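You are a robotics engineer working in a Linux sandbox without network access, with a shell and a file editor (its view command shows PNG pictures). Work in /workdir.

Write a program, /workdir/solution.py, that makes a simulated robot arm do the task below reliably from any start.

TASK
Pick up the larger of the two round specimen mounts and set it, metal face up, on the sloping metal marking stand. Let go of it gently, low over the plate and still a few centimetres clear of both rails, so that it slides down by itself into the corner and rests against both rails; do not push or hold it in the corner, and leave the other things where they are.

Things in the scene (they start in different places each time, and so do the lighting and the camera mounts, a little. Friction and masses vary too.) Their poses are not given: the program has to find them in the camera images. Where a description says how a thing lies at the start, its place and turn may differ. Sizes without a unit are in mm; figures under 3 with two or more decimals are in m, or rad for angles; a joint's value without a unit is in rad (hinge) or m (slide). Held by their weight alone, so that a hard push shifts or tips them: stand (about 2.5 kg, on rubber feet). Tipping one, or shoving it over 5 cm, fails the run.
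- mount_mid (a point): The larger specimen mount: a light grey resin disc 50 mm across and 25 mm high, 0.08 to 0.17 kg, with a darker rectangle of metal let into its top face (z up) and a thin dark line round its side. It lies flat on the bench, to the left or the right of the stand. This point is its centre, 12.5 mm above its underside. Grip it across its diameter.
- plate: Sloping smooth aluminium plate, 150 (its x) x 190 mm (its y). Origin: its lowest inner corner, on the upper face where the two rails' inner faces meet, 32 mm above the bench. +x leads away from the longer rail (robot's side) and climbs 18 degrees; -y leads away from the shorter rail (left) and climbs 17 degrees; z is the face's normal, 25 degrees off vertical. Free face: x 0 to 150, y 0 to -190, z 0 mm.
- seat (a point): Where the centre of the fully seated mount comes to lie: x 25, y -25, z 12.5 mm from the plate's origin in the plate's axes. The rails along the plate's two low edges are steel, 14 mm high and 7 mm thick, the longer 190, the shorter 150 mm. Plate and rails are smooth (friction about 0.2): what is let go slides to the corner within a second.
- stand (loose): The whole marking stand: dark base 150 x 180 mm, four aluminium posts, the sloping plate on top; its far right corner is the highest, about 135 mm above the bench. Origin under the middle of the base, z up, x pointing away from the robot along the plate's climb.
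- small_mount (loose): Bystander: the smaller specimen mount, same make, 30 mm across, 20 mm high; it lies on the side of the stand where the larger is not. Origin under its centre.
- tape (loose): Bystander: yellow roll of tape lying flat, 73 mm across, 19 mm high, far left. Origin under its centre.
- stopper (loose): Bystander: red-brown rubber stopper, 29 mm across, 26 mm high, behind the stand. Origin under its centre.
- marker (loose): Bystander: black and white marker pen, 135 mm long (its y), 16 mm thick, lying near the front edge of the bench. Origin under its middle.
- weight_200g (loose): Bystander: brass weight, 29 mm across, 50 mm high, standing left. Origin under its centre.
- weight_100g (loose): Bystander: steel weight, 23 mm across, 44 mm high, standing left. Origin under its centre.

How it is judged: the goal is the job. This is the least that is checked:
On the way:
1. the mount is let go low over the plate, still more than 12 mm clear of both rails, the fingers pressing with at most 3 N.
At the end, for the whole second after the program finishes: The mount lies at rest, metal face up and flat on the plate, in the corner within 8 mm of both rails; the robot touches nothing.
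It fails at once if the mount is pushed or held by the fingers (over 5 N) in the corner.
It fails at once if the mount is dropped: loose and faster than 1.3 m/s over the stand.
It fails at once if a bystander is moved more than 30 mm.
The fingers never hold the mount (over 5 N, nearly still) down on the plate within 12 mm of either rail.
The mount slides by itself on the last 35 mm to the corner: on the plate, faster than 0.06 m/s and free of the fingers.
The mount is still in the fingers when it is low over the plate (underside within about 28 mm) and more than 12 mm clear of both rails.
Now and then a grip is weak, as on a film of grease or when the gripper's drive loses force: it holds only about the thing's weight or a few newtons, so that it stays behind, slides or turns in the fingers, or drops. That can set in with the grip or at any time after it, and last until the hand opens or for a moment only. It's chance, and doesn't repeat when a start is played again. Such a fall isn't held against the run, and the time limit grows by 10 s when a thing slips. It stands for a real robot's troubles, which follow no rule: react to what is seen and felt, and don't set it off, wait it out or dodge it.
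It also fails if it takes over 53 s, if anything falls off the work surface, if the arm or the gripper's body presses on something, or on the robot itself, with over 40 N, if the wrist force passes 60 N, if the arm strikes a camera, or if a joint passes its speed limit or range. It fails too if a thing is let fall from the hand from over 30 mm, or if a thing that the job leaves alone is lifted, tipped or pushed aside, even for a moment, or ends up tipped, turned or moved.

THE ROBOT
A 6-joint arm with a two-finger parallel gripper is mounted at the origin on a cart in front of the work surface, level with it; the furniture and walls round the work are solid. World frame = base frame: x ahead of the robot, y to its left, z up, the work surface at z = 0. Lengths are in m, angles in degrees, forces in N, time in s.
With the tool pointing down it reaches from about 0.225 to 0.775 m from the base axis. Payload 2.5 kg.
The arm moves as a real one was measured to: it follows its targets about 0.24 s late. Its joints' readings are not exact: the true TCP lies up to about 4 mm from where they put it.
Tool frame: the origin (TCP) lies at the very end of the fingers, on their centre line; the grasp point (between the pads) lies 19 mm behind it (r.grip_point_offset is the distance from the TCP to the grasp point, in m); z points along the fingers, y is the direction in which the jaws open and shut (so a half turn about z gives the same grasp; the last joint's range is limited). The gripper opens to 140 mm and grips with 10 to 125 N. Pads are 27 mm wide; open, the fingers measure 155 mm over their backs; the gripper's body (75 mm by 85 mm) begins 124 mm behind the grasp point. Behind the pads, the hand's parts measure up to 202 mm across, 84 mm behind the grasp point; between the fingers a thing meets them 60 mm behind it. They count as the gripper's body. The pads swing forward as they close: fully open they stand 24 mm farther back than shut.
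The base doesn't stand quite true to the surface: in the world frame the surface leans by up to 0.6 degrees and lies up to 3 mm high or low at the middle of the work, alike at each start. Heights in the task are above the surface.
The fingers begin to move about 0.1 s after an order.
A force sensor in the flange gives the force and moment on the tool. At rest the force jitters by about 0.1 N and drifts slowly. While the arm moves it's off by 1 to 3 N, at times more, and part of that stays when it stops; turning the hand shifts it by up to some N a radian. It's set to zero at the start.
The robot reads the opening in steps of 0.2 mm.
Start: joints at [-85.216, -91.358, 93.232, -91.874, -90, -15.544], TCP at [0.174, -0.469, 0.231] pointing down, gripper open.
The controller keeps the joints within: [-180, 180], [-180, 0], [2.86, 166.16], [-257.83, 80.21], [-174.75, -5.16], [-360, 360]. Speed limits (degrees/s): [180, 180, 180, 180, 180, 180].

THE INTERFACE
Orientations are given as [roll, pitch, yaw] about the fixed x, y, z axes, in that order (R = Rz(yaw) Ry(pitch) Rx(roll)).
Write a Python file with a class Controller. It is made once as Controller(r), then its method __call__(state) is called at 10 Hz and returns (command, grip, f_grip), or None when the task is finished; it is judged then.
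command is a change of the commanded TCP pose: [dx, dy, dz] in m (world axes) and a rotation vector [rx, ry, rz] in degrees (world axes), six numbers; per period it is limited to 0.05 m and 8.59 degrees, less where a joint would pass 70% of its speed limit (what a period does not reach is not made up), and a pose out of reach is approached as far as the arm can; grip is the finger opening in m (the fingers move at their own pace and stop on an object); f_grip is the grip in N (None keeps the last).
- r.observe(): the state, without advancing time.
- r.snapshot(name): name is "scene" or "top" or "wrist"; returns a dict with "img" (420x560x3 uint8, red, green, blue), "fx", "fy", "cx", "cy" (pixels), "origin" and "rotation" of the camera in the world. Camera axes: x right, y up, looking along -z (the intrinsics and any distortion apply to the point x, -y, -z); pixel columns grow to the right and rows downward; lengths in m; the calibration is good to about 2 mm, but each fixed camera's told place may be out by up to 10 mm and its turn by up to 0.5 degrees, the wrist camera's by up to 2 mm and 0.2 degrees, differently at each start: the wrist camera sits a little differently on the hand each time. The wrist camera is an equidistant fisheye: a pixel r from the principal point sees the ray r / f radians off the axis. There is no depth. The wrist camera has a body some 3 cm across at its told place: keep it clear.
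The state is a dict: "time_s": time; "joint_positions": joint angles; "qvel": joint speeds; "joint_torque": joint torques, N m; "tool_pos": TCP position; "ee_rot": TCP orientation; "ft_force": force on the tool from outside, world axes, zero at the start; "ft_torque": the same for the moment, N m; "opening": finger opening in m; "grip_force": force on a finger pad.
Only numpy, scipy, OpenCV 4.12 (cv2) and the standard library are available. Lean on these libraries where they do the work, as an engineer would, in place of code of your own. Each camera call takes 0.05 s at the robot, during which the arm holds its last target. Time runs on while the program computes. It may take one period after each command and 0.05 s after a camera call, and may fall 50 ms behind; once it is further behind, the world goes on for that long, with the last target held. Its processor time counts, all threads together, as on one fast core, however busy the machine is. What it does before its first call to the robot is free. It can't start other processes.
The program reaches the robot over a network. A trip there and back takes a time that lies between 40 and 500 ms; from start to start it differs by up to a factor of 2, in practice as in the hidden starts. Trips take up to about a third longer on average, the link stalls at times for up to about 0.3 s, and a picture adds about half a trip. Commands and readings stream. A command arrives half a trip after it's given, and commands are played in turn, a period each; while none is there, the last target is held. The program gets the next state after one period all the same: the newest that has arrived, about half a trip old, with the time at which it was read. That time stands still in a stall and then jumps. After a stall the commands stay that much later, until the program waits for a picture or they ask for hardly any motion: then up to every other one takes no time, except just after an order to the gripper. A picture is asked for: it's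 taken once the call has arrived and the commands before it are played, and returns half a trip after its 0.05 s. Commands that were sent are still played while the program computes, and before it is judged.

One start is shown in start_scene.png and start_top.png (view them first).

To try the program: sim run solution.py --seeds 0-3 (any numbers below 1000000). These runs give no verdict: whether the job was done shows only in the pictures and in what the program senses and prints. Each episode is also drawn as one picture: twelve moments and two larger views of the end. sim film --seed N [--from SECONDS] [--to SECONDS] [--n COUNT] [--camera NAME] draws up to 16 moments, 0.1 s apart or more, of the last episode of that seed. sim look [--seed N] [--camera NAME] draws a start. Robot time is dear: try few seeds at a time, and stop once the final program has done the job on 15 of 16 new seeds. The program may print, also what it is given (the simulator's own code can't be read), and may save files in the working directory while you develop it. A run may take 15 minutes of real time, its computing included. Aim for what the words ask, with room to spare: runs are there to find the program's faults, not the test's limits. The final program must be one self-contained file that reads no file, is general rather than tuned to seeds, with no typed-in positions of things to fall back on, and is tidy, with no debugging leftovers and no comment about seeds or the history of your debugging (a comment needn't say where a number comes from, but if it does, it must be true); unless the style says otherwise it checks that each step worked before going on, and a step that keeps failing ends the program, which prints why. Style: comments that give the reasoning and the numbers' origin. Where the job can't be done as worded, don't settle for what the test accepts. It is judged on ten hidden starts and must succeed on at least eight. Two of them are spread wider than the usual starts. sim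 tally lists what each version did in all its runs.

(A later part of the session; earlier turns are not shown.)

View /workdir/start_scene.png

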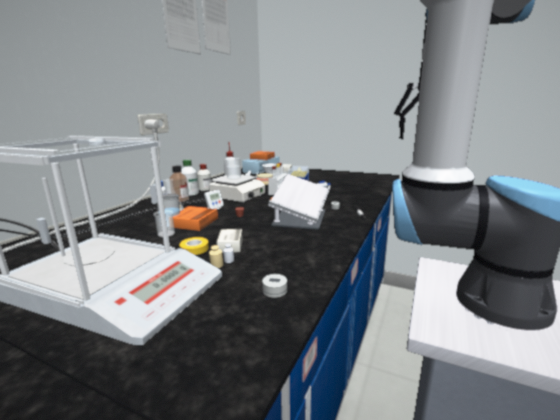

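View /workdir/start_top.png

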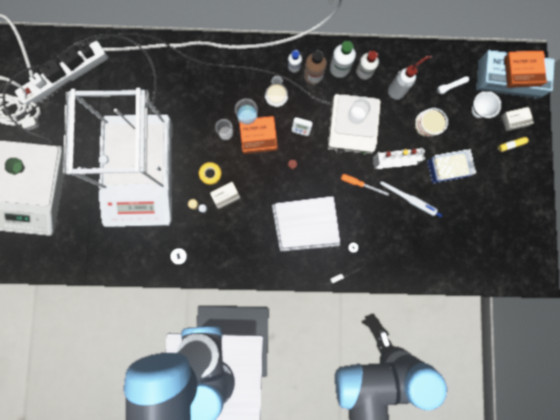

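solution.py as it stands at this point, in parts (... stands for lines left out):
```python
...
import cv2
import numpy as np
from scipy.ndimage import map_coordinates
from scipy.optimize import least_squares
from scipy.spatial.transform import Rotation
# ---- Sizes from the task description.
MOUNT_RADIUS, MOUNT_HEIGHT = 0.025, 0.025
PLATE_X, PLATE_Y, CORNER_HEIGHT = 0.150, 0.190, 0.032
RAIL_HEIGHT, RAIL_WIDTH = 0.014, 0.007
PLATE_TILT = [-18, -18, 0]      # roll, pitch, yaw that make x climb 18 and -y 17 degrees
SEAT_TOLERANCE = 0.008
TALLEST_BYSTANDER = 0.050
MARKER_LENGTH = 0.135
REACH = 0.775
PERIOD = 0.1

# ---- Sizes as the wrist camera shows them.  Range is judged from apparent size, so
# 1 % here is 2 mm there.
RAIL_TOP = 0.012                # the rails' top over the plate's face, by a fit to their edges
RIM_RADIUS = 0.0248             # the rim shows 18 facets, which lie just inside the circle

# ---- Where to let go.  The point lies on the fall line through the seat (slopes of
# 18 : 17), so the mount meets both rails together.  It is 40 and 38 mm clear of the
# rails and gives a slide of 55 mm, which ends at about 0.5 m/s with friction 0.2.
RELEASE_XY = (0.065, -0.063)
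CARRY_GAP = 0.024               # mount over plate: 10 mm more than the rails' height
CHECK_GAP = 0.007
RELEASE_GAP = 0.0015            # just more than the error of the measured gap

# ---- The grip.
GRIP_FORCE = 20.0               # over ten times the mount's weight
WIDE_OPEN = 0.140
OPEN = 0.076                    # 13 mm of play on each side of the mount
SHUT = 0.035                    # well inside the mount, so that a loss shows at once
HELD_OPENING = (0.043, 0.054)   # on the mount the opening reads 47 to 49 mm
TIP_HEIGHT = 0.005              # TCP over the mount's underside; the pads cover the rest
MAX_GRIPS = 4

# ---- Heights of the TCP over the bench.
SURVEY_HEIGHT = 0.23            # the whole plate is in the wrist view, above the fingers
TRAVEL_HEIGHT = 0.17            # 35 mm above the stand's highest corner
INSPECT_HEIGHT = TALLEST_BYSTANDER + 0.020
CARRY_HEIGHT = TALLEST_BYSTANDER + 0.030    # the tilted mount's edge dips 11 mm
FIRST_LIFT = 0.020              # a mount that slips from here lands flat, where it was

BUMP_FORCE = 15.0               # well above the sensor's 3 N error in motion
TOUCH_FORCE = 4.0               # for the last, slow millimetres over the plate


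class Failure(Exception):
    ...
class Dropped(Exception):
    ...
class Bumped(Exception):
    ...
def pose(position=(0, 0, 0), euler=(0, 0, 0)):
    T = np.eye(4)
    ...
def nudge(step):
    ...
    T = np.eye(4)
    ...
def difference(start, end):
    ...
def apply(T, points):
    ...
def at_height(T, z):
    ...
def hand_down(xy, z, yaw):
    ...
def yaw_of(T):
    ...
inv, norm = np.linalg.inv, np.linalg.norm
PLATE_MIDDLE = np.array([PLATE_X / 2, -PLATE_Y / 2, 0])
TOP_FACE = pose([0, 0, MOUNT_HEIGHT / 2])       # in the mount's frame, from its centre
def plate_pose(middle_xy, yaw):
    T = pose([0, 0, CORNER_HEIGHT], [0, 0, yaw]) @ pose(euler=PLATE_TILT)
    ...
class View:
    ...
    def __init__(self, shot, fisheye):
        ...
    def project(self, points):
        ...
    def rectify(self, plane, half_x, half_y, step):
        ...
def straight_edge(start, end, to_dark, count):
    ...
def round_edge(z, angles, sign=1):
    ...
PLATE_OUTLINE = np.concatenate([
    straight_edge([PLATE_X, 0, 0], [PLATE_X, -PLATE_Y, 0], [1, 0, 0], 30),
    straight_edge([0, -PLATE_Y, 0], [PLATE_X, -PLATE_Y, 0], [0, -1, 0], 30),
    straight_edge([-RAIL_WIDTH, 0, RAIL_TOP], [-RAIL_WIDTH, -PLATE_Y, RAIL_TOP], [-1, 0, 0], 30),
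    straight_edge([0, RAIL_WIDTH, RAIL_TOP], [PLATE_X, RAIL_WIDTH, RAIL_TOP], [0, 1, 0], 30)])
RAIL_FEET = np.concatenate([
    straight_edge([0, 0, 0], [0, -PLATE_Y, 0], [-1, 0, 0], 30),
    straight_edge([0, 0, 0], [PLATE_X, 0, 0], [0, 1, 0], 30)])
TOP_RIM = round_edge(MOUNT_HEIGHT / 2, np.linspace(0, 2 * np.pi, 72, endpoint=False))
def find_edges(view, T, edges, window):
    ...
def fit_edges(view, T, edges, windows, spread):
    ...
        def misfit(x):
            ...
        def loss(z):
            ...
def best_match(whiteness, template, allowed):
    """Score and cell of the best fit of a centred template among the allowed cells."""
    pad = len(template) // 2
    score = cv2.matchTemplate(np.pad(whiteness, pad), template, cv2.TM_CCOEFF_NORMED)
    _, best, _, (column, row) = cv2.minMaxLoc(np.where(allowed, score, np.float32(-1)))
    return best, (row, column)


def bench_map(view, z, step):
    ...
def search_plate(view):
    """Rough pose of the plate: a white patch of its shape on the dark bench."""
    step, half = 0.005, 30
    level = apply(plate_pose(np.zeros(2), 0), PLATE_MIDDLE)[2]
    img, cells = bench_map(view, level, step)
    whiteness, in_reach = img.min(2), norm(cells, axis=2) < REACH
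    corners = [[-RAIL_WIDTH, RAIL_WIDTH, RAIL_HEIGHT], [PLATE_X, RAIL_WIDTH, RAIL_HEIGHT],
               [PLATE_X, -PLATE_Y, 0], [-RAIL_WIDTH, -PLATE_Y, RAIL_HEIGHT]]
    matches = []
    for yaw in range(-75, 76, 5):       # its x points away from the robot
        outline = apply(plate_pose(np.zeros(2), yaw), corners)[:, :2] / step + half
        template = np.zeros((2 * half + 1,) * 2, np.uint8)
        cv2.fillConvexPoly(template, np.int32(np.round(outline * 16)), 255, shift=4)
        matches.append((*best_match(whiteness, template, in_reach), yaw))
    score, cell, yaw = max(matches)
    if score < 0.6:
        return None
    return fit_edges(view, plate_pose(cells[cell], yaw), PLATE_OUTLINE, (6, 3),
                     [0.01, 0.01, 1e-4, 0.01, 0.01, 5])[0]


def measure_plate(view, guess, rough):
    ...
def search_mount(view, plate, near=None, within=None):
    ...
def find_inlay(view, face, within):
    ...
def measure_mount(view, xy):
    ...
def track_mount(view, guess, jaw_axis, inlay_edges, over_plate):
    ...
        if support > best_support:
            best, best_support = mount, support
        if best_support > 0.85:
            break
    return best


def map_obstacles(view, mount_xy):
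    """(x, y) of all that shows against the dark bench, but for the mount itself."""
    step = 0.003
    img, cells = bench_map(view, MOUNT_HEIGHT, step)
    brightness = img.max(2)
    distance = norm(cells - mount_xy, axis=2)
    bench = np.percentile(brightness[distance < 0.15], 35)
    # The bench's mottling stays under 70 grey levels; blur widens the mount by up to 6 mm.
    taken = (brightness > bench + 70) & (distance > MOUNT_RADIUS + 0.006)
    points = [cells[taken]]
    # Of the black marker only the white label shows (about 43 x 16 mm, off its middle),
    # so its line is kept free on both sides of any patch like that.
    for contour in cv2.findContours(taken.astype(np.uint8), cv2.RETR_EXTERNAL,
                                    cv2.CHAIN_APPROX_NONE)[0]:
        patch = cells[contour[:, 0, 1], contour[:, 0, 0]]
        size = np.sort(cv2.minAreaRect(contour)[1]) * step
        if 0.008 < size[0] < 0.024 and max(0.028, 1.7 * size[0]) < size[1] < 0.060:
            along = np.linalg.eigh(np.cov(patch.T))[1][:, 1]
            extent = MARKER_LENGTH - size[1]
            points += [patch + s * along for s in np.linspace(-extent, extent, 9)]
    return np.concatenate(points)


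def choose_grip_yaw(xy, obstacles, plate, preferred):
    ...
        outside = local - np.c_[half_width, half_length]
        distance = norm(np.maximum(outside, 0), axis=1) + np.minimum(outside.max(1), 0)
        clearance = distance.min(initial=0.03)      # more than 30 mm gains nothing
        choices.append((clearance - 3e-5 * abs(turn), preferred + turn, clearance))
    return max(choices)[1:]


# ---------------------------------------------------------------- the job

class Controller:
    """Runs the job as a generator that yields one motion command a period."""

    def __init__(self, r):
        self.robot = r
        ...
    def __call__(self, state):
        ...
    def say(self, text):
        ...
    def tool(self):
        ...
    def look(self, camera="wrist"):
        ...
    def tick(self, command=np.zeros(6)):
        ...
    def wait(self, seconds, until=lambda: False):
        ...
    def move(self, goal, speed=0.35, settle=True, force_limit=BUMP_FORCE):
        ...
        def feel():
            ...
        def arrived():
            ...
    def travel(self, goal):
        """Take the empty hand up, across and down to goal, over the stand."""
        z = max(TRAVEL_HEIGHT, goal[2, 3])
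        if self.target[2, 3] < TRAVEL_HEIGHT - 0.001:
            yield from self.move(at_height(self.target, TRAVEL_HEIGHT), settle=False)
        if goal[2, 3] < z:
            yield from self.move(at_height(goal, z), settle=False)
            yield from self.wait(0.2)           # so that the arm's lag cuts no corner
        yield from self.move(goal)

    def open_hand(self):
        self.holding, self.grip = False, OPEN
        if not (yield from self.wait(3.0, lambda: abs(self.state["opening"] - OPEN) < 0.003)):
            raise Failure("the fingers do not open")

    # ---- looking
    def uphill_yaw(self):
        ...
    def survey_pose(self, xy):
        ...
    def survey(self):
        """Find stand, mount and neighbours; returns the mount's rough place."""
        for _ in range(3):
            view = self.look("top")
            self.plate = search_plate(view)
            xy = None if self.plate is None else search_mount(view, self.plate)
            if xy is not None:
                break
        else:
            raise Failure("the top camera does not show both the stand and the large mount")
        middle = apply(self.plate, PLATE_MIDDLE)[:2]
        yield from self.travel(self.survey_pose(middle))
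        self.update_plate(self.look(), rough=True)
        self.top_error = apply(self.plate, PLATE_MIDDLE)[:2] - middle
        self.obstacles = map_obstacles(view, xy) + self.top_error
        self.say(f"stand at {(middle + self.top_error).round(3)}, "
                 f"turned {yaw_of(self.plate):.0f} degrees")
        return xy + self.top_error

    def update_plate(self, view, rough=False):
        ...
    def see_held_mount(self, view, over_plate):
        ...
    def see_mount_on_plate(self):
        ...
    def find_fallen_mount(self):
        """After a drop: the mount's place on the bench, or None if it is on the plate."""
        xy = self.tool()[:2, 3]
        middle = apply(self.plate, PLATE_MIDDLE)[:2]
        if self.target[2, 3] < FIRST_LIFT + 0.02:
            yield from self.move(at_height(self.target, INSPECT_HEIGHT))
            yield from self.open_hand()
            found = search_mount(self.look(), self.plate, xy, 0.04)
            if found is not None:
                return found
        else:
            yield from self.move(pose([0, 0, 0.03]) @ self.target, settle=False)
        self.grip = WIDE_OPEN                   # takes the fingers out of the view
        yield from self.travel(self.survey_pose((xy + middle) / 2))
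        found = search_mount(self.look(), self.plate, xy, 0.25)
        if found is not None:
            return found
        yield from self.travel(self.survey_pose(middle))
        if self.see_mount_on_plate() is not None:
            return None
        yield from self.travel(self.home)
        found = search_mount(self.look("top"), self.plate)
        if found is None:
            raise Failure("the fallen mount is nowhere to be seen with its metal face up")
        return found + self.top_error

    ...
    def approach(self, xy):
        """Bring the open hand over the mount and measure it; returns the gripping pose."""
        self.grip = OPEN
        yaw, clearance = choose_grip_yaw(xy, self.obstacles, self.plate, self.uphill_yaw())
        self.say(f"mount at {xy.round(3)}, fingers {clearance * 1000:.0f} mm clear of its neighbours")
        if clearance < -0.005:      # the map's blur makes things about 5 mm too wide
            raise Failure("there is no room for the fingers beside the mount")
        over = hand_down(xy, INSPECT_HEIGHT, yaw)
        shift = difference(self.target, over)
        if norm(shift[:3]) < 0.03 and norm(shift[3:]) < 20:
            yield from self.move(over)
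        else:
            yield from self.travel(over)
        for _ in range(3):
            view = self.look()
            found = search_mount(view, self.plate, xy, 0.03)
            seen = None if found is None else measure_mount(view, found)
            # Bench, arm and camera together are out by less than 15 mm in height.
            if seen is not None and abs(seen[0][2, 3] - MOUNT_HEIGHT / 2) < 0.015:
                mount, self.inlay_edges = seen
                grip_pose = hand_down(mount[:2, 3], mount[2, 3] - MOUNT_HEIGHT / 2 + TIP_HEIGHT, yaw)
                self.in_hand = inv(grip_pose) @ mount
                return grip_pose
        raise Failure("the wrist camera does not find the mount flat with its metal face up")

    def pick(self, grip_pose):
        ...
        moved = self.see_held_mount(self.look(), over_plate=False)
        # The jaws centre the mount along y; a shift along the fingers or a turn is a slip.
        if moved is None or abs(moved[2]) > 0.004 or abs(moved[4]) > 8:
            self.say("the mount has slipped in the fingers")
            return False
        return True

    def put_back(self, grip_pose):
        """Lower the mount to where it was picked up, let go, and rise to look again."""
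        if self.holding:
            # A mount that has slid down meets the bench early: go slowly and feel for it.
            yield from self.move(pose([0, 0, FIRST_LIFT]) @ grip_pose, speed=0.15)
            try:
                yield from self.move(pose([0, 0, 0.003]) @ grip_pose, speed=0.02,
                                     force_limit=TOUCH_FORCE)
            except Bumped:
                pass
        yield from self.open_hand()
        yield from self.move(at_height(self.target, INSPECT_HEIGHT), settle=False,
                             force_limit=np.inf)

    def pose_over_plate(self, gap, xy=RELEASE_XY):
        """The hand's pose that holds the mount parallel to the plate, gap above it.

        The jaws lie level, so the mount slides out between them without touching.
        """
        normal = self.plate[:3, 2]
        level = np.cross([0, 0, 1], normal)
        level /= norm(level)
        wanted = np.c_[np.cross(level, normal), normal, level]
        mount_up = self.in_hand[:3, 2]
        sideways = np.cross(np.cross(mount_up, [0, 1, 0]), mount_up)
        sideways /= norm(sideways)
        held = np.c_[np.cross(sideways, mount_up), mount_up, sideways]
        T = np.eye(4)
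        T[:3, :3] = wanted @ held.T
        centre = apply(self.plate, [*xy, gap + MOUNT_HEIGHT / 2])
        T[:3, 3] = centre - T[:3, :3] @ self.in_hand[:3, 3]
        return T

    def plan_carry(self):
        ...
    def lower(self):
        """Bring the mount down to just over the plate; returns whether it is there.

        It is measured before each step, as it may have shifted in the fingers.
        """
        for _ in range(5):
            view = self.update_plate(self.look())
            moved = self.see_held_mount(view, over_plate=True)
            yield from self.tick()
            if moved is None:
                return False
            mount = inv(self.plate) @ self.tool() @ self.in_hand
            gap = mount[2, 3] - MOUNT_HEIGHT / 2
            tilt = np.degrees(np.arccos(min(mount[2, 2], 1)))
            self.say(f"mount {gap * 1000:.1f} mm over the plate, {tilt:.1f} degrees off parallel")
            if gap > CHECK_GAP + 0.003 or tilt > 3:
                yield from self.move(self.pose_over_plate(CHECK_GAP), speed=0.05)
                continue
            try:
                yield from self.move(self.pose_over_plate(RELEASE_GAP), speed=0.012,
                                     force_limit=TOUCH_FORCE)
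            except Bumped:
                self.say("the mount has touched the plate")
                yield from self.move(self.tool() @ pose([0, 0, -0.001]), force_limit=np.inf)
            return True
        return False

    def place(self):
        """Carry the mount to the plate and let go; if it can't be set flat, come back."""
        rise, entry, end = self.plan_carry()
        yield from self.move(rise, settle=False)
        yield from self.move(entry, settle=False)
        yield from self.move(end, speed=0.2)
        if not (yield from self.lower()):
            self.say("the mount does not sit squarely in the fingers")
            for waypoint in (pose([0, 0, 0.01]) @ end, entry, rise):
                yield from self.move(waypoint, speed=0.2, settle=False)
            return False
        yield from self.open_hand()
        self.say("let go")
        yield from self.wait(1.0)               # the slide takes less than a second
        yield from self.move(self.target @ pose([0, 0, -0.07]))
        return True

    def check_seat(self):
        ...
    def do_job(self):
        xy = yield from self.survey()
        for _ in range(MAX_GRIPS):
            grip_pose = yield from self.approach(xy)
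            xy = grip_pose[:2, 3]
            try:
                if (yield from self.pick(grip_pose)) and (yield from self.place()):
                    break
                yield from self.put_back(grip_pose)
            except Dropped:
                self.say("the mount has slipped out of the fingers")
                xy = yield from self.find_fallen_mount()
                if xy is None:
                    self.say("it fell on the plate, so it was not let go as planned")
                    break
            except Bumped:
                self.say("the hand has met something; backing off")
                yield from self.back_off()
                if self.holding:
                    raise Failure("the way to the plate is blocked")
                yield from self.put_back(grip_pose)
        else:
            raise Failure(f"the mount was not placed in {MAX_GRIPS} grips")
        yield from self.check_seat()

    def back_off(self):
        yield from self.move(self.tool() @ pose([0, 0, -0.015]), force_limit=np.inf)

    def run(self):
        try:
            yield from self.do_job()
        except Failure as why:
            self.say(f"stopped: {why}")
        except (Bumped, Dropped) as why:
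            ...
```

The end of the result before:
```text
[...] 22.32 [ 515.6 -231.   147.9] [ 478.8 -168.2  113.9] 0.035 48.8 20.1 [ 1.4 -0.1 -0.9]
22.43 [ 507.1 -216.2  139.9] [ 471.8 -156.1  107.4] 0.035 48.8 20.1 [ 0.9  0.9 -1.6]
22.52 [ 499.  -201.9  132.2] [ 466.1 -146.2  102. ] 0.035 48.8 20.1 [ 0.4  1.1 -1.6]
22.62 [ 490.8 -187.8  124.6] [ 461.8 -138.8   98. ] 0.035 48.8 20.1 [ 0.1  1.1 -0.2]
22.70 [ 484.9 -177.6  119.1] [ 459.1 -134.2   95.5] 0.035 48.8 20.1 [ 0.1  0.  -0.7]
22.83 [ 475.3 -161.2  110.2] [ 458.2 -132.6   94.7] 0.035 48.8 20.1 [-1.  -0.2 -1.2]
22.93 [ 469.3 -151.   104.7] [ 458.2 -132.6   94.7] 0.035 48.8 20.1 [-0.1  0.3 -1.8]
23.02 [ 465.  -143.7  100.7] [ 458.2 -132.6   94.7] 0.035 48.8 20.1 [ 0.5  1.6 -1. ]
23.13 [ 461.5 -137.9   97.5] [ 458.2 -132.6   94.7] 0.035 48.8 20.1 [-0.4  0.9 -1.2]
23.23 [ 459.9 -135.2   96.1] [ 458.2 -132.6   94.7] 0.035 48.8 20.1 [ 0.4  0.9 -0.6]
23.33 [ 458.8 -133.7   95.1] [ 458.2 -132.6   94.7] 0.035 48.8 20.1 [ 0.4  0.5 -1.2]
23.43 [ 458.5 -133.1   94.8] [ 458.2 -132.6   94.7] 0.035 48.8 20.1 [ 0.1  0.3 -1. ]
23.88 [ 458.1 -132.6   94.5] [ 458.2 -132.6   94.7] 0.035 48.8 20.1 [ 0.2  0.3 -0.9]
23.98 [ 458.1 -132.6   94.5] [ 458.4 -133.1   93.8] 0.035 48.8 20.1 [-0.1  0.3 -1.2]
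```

```bash
cd /workdir; python3 - <<'E'
s=open('solution.py').read()
def rep(a,b):
    global s
    assert s.count(a)==1,a
    s=s.replace(a,b)
rep("""CARRY_GAP = 0.024               # mount over plate: 10 mm more than the rails' height""","""CARRY_GAP = 0.022               # mount over plate: 10 mm over the rails' top""")
rep("""RELEASE_GAP = 0.0015            # just more than the error of the measured gap""","""RELEASE_GAP = 0.001             # checked by touch, the true gap is 0.5 to 1.5 mm more""")
a=s.index("    def put_back("); b=s.index("    def pose_over_plate")
s=s[:a]+'''    def put_back(self, grip_pose):
        """Set the mount down where it was picked up, let go, and rise to look again."""
        if self.holding:
            over = pose([0, 0, FIRST_LIFT]) @ grip_pose
            if norm(difference(self.target, over)[:3]) > 0.005:
                yield from self.travel(over)
            # Having slid or turned, the mount hangs lower than when it was gripped.
            mount = grip_pose @ self.in_hand
            lowest = (mount[2, 3] - MOUNT_HEIGHT / 2 * mount[2, 2]
                      - MOUNT_RADIUS * norm(mount[:2, 2]))
            sag = grip_pose[2, 3] - TIP_HEIGHT - lowest
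            try:
                yield from self.move(pose([0, 0, sag + 0.003]) @ grip_pose, speed=0.02,
                                     force_limit=TOUCH_FORCE)
            except Bumped:
                yield from self.back_off(0.001)
        yield from self.open_hand()
        yield from self.move(at_height(self.target, INSPECT_HEIGHT), settle=False)

'''+s[b:]
rep("""yield from self.move(self.tool() @ pose([0, 0, -0.001]), force_limit=np.inf)""","""yield from self.back_off(0.001)""")
rep("""    def back_off(self):
        yield from self.move(self.tool() @ pose([0, 0, -0.015]), force_limit=np.inf)

""","")
rep("""    def open_hand(self):""","""    def back_off(self, distance):
        \"\"\"Draw back along the fingers from where the hand really is.\"\"\"
        yield from self.move(self.tool() @ pose([0, 0, -distance]), force_limit=np.inf)

    def open_hand(self):""")
rep("""                yield from self.back_off()
                if self.holding:
                    raise Failure("the way to the plate is blocked")
""","""                yield from self.back_off(0.015)
""")
rep("""            for waypoint in (pose([0, 0, 0.01]) @ end, entry, rise):
                yield from self.move(waypoint, speed=0.2, settle=False)
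""","")
rep("""Carry the mount to the plate and let go; if it can't be set flat, come back.""","""Carry the mount to the plate and let go; returns whether that was done.""")
rep("""Take the empty hand up""","""Take the hand up""")
rep("""        else:
            yield from self.move(pose([0, 0, 0.03]) @ self.target, settle=False)
""","""        yield from self.move(at_height(self.target, SURVEY_HEIGHT), settle=False)
""")
rep("""        if self.target[2, 3] < FIRST_LIFT + 0.02:""","""        if self.target[2, 3] < INSPECT_HEIGHT:  # still over the pick: look there first""")
open('solution.py','w').write(s)
E
mkdir -p looks; for s in $(seq 100 159); do f=$(sim look --seed $s --camera top | sed 's/picture: //'); mv $f looks/$s.png; done
cat > off5.py <<'E'
from solution import *
import solution as S,pickle
np.set_printoptions(precision=3,suppress=True,linewidth=150)
_b=S.best_match; sc=[]
def bm(w,t,a):
    r=_b(w,t,a); a=a.copy(); k=len(t)//2; a[max(r[1][0]-k,0):r[1][0]+k,max(r[1][1]-k,0):r[1][1]+k]=False; sc.append((r[0],_b(w,t,a)[0])); return r
S.best_match=bm
t=pickle.load(open('d/p0.pkl','rb'))['top']; T=[]
for i in range(100,160):
    t['img']=cv2.imread(f'looks/{i}.png')[:,:,::-1].copy(); v=View(t,False); sc.clear(); pl=search_plate(v); s=np.max(sc,0); xy=search_mount(v,pl)
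    ob=map_obstacles(v,xy); y,c=choose_grip_yaw(xy,ob,pl,yaw_of(pl)-45)
    print(i,apply(pl,PLATE_MIDDLE)[:2],round(yaw_of(pl)),s,xy,np.array(sc[-1]),round(y-yaw_of(pl)+45),round(c*1000))
    im=cv2.resize(t['img'][:,:,::-1],None,fx=3,fy=3); pr=lambda P:np.int32(v.project(P)*3+1)
    for p in pr(np.c_[ob,np.full(len(ob),.025)]): cv2.circle(im,tuple(p),0,(0,0,255),-1)
    cv2.polylines(im,[pr(apply(hand_down(xy,.025,y),[[.014,.056,0],[-.014,.056,0],[-.014,-.056,0],[.014,-.056,0]]))],True,(0,255,0))
    q=pr(np.r_[xy,.025]); T.append((c,cv2.putText(im[q[1]-130:q[1]+130,q[0]-130:q[0]+130].copy(),str(i),(5,20),0,.6,(0,255,255))))
T.sort(key=lambda a:a[0]); cv2.imwrite('m.png',np.vstack([np.hstack([x[1] for x in T[j*6:j*6+6]]) for j in range(3)]))
E
python3 off5.py
```

View /workdir/m.png

```text
100 [ 0.602 -0.295] -21 [0.956 0.714] [0.54  0.004] [0.9   0.587] -75 29
101 [ 0.622 -0.199] 3 [0.946 0.718] [ 0.558 -0.364] [0.912 0.601] -45 30
102 [ 0.483 -0.203] -8 [0.92  0.802] [ 0.596 -0.352] [0.91  0.664] 0 30
103 [ 0.498 -0.201] 16 [0.971 0.673] [ 0.516 -0.004] [0.895 0.596] 5 23
104 [ 0.627 -0.207] -16 [0.96  0.749] [0.534 0.064] [0.903 0.665] 0 30
105 [ 0.56 -0.16] 2 [0.899 0.819] [ 0.602 -0.432] [0.879 0.666] 0 30
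106 [ 0.51  -0.152] -2 [0.936 0.688] [0.62  0.144] [0.899 0.679] -65 14
107 [ 0.665 -0.233] 13 [0.936 0.727] [ 0.416 -0.436] [0.898 0.663] 35 30
108 [ 0.51 -0.24] -8 [0.964 0.769] [ 0.492 -0.472] [0.894 0.605] 0 30
109 [ 0.519 -0.29 ] -9 [0.936 0.66 ] [ 0.53 -0.08] [0.882 0.593] 45 30
110 [ 0.486 -0.25 ] -1 [0.962 0.714] [0.462 0.214] [0.912 0.608] 35 30
111 [ 0.512 -0.259] 9 [0.956 0.719] [0.444 0.09 ] [0.905 0.575] 0 30
112 [ 0.579 -0.214] -21 [0.966 0.706] [0.462 0.068] [0.898 0.641] 0 30
113 [ 0.58  -0.269] 3 [0.954 0.778] [ 0.426 -0.336] [0.904 0.592] 45 30
114 [ 0.554 -0.374] 9 [0.933 0.727] [0.54 0.05] [0.887 0.609] 0 30
115 [ 0.596 -0.24 ] 15 [0.971 0.683] [ 0.442 -0.44 ] [0.902 0.634] 20 30
116 [ 0.487 -0.195] 19 [0.926 0.715] [ 0.546 -0.348] [0.889 0.582] -45 30
117 [ 0.501 -0.151] -8 [0.862 0.786] [ 0.396 -0.378] [0.913 0.676] 60 30
118 [ 0.592 -0.153] -14 [0.899 0.71 ] [ 0.472 -0.346] [0.908 0.663] 0 30
119 [ 0.537 -0.142] -15 [0.926 0.751] [0.492 0.056] [0.895 0.601] -60 30
120 [ 0.553 -0.307] 8 [0.933 0.763] [ 0.44  -0.014] [0.892 0.605] 0 30
121 [ 0.506 -0.272] 4 [0.941 0.728] [ 0.466 -0.434] [0.918 0.579] -85 7
122 [ 0.554 -0.28 ] -12 [0.954 0.784] [0.51  0.054] [0.89  0.589] -60 30
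123 [ 0.505 -0.199] -16 [0.929 0.773] [ 0.64  -0.318] [0.905 0.593] 10 30
124 [ 0.58  -0.256] 13 [0.969 0.666] [0.528 0.094] [0.913 0.614] -40 30
125 [ 0.552 -0.243] -16 [0.958 0.786] [ 0.548 -0.43 ] [0.894 0.588] -20 30
126 [ 0.538 -0.192] 23 [0.97  0.772] [0.52  0.012] [0.902 0.597] 85 30
127 [ 0.598 -0.245] 19 [0.962 0.747] [0.46  0.186] [0.908 0.632] 0 30
128 [ 0.601 -0.255] -3 [0.966 0.801] [ 0.562 -0.026] [0.901 0.624] 60 30
129 [ 0.537 -0.295] 16 [0.925 0.705] [ 0.438 -0.448] [0.904 0.579] 45 30
130 [ 0.565 -0.251] -3 [0.955 0.811] [0.496 0.128] [0.882 0.589] 50 30
131 [ 0.479 -0.173] -17 [0.92  0.785] [0.508 0.006] [0.9   0.659] -15 30
132 [ 0.531 -0.097] 15 [0.877 0.782] [0.502 0.08 ] [0.904 0.677] -10 29
133 [ 0.484 -0.174] 5 [0.907 0.73 ] [ 0.592 -0.316] [0.914 0.623] -15 26
134 [ 0.524 -0.224] 14 [0.962 0.662] [0.434 0.082] [0.906 0.574] 0 30
135 [ 0.569 -0.338] 21 [0.956 0.778] [0.496 0.112] [0.911 0.592] 15 30
136 [ 0.587 -0.169] -8 [0.94  0.785] [ 0.516 -0.366] [0.911 0.589] 0 30
137 [ 0.549 -0.221] 7 [0.963 0.776] [ 0.496 -0.044] [0.886 0.589] -5 30
138 [ 0.617 -0.242] 20 [0.968 0.688] [ 0.438 -0.486] [0.912 0.576] 0 30
139 [ 0.447 -0.169] -21 [0.942 0.71 ] [ 0.496 -0.38 ] [0.9   0.579] 0 30
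140 [ 0.458 -0.194] -13 [0.89  0.717] [0.53  0.138] [0.906 0.679] -10 27
141 [ 0.458 -0.099] -15 [0.92  0.644] [ 0.396 -0.35 ] [0.91  0.681] 45 30
142 [ 0.441 -0.318] 20 [0.876 0.673] [0.39 0.23] [0.888 0.583] 0 30
143 [ 0.56  -0.179] 8 [0.944 0.779] [ 0.496 -0.412] [0.914 0.653] 0 30
144 [ 0.593 -0.171] -18 [0.937 0.743] [ 0.61  -0.334] [0.909 0.59 ] -40 16
145 [ 0.612 -0.18 ] -15 [0.913 0.778] [ 0.524 -0.318] [0.894 0.586] -50 30
146 [ 0.556 -0.167] -6 [0.922 0.78 ] [ 0.476 -0.39 ] [0.919 0.655] 35 30
147 [ 0.51  -0.263] 3 [0.958 0.714] [ 0.534 -0.034] [0.906 0.602] 50 30
148 [ 0.52  -0.166] 8 [0.912 0.755] [ 0.438 -0.442] [0.9   0.668] 15 30
149 [ 0.502 -0.223] 9 [0.968 0.743] [ 0.432 -0.512] [0.905 0.602] 0 30
150 [ 0.534 -0.222] -7 [0.97  0.703] [0.56  0.054] [0.904 0.604] 0 30
151 [ 0.665 -0.208] 9 [0.953 0.766] [ 0.496 -0.014] [0.915 0.623] -10 30
152 [ 0.561 -0.21 ] 0 [0.971 0.746] [0.466 0.06 ] [0.891 0.604] 0 30
153 [ 0.548 -0.228] 16 [0.971 0.696] [ 0.52 -0.43] [0.902 0.567] -20 30
154 [ 0.555 -0.24 ] -15 [0.969 0.715] [ 0.526 -0.448] [0.909 0.602] -5 30
155 [ 0.58  -0.175] 5 [0.954 0.771] [ 0.468 -0.496] [0.889 0.673] -25 20
156 [ 0.526 -0.285] -20 [0.966 0.685] [ 0.422 -0.474] [0.9   0.574] 5 30
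157 [ 0.518 -0.15 ] -14 [0.909 0.703] [ 0.598 -0.302] [0.911 0.606] 10 21
158 [ 0.507 -0.167] 3 [0.931 0.724] [ 0.58 -0.34] [0.914 0.659] -15 30
159 [ 0.586 -0.207] -8 [0.963 0.72 ] [ 0.46  -0.446] [0.893 0.668] 55 30
```

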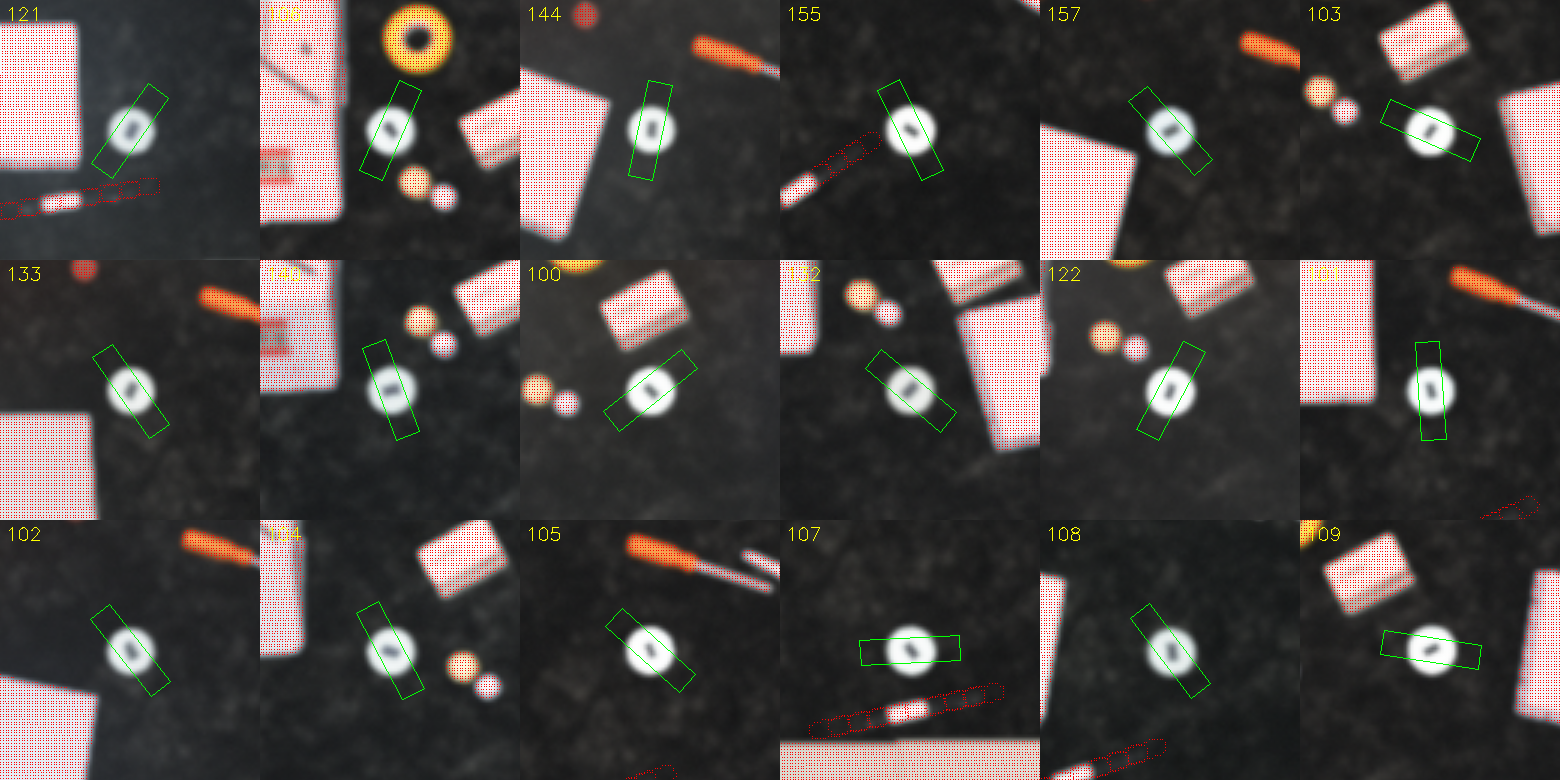

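```bash
cd /workdir; python3 - <<'E'
s=open('solution.py').read()
def rep(a,b):
    global s
    assert s.count(a)==1,a
    s=s.replace(a,b)
rep("np.pad(whiteness, pad)",'np.pad(whiteness, pad, "edge")')
rep("step, half = 0.005, 30","step, half = 0.005, 28")
a=s.index("def map_obstacles"); b=s.index("# ---------------------------------------------------------------- the job")
s=s[:a]+'''def map_obstacles(view, plate, mount_xy):
    """(x, y, assumed height) of all that shows against the dark bench but the mount."""
    step = 0.003
    img, cells = bench_map(view, MOUNT_HEIGHT, step)
    brightness = img.max(2)
    distance = norm(cells - mount_xy, axis=2)
    bench = np.percentile(brightness[distance < 0.15], 35)
    # The bench's mottling stays under 70 grey levels; blur widens the mount by up to 6 mm.
    taken = ((brightness > bench + 70) & (distance > MOUNT_RADIUS + 0.006)).astype(np.uint8)

    # Apparatus over 10 cm across, such as the balance, is taken to be as tall as the hand.
    # That leaves out the stand, whose shape is known, and the floor before the bench.
    bulky = cv2.morphologyEx(taken, cv2.MORPH_OPEN,
                             cv2.getStructuringElement(cv2.MORPH_ELLIPSE, (35, 35)))
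    bulky[norm(cells - apply(plate, PLATE_MIDDLE)[:2], axis=2) < 0.14] = 0
    labels = cv2.connectedComponents(bulky)[1]
    tall = (labels > 0) & ~np.isin(labels, labels[:, 0])
    height = np.where(tall, TALL, TALLEST_BYSTANDER)
    points = [np.dstack([cells, height])[taken > 0]]

    # Of the black marker only the white label shows (about 43 x 16 mm, off its middle),
    # so its line is kept free on both sides of any patch like that.
    for contour in cv2.findContours(taken, cv2.RETR_EXTERNAL, cv2.CHAIN_APPROX_NONE)[0]:
        patch = cells[contour[:, 0, 1], contour[:, 0, 0]]
        size = np.sort(cv2.minAreaRect(contour)[1]) * step
        if 0.008 < size[0] < 0.024 and max(0.028, 1.7 * size[0]) < size[1] < 0.060:
            along = np.linalg.eigh(np.cov(patch.T))[1][:, 1]
            extent = MARKER_LENGTH - size[1]
            points += [np.c_[patch + s * along, np.full(len(patch), MARKER_THICKNESS)]
                       for s in np.linspace(-extent, extent, 9)]
    return np.concatenate(points)


def choose_grip_yaw(xy, obstacles, plate, preferred):
    """The hand's yaw that keeps it clearest of the neighbours, and that clearance."""
    x, y = np.meshgrid(np.linspace(-RAIL_WIDTH, PLATE_X, 30), np.linspace(RAIL_WIDTH, -PLATE_Y, 30))
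    stand = apply(plate, np.c_[x.ravel(), y.ravel(), np.zeros(x.size)]) + [0, 0, RAIL_HEIGHT]
    points = np.r_[stand, obstacles]
    distance = norm(points[:, :2] - xy, axis=1)
    # Where the mount lies nothing else can: such points are the marker's spare line.
    points = points[(distance < 0.16) & (distance > MOUNT_RADIUS + 0.006)]
    offset, height = points[:, :2] - xy, points[:, 2]
    # The hand seen from above: 27 mm pads, links that bulge outward, then its body.
    half_length = OPEN / 2 + np.interp(height, [0.016, 0.05, 0.10], [0.012, 0.018, 0.045])
    half_width = np.interp(height, [0.05, 0.10, 0.14], [0.014, 0.020, 0.043])
    choices = []
    for turn in range(-90, 91, 5):
        local = offset @ pose(euler=[180, 0, preferred + turn])[:2, :2]
        outside = np.abs(local) - np.c_[half_width, half_length]
        to_hand = norm(np.maximum(outside, 0), axis=1) + np.minimum(outside.max(1), 0)
        to_camera = norm(local[height >= TALL] - CAMERA_XY, axis=1) - CAMERA_RADIUS
        clearance = np.r_[to_hand, to_camera, 0.03].min()       # over 30 mm gains nothing
        choices.append((clearance - 3e-5 * abs(turn), preferred + turn, clearance))
    return max(choices)[1:]


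'''+s[b:]
rep("MARKER_LENGTH = 0.135","MARKER_LENGTH, MARKER_THICKNESS = 0.135, 0.016")
rep("MAX_GRIPS = 4\n","""MAX_GRIPS = 4

# ---- The wrist camera in the tool frame, as its pictures report it.
CAMERA_XY = (0.083, -0.022)
CAMERA_RADIUS = 0.020           # its body is some 30 mm across
TALL = 0.21                     # things this high reach it when the hand is down
""")
rep("self.obstacles = map_obstacles(view, xy) + self.top_error","self.obstacles = obstacles + [*self.top_error, 0]")
rep("""        middle = apply(self.plate, PLATE_MIDDLE)[:2]
        yield from self.travel(self.survey_pose(middle))
        self.update_plate(""","""        obstacles = map_obstacles(view, self.plate, xy)
        middle = apply(self.plate, PLATE_MIDDLE)[:2]
        yield from self.travel(self.survey_pose(middle))
        self.update_plate(""")
rep("""        if clearance < -0.005:      # the map's blur makes things about 5 mm too wide""","""        if clearance < -0.010:      # blur and the assumed heights make the map that cautious""")
open('solution.py','w').write(s)
s=open('off5.py').read()
s=s.replace("map_obstacles(v,xy)","map_obstacles(v,pl,xy)").replace("for p in pr(np.c_[ob,np.full(len(ob),.025)]): cv2.circle(im,tuple(p),0,(0,0,255),-1)","for p,h in zip(pr(np.c_[ob[:,:2],np.full(len(ob),.025)]),ob[:,2]): cv2.circle(im,tuple(p),int(h>.2),(255,0,0) if h>.2 else (0,0,255),-1)")
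open('off5.py','w').write(s)
E
python3 off5.py | awk '{print}' | cut -c1-100 | grep -E "^(102|105|106|117|121|128|130|132|140|142)"
```

View /workdir/m.png

```text
102 [ 0.483 -0.203] -8 [0.934 0.553] [ 0.596 -0.352] [0.91  0.664] 0 30
105 [ 0.56 -0.16] 2 [0.914 0.56 ] [ 0.602 -0.432] [0.879 0.666] 0 30
106 [ 0.51  -0.152] -2 [0.948 0.555] [0.62  0.144] [0.899 0.679] -50 4
117 [ 0.501 -0.151] -8 [0.889 0.566] [ 0.396 -0.378] [0.913 0.676] 60 30
121 [ 0.506 -0.272] 4 [0.942 0.559] [ 0.466 -0.434] [0.918 0.579] -85 10
128 [ 0.601 -0.255] -3 [0.966 0.551] [ 0.562 -0.026] [0.901 0.624] 60 30
130 [ 0.565 -0.251] -3 [0.961 0.552] [0.496 0.128] [0.882 0.589] 10 12
132 [ 0.531 -0.097] 15 [0.871 0.566] [0.502 0.08 ] [0.904 0.677] -10 29
140 [ 0.457 -0.194] -14 [0.94  0.554] [0.53  0.138] [0.906 0.679] -25 13
142 [ 0.441 -0.318] 20 [0.92  0.553] [0.39 0.23] [0.888 0.583] -5 30
```

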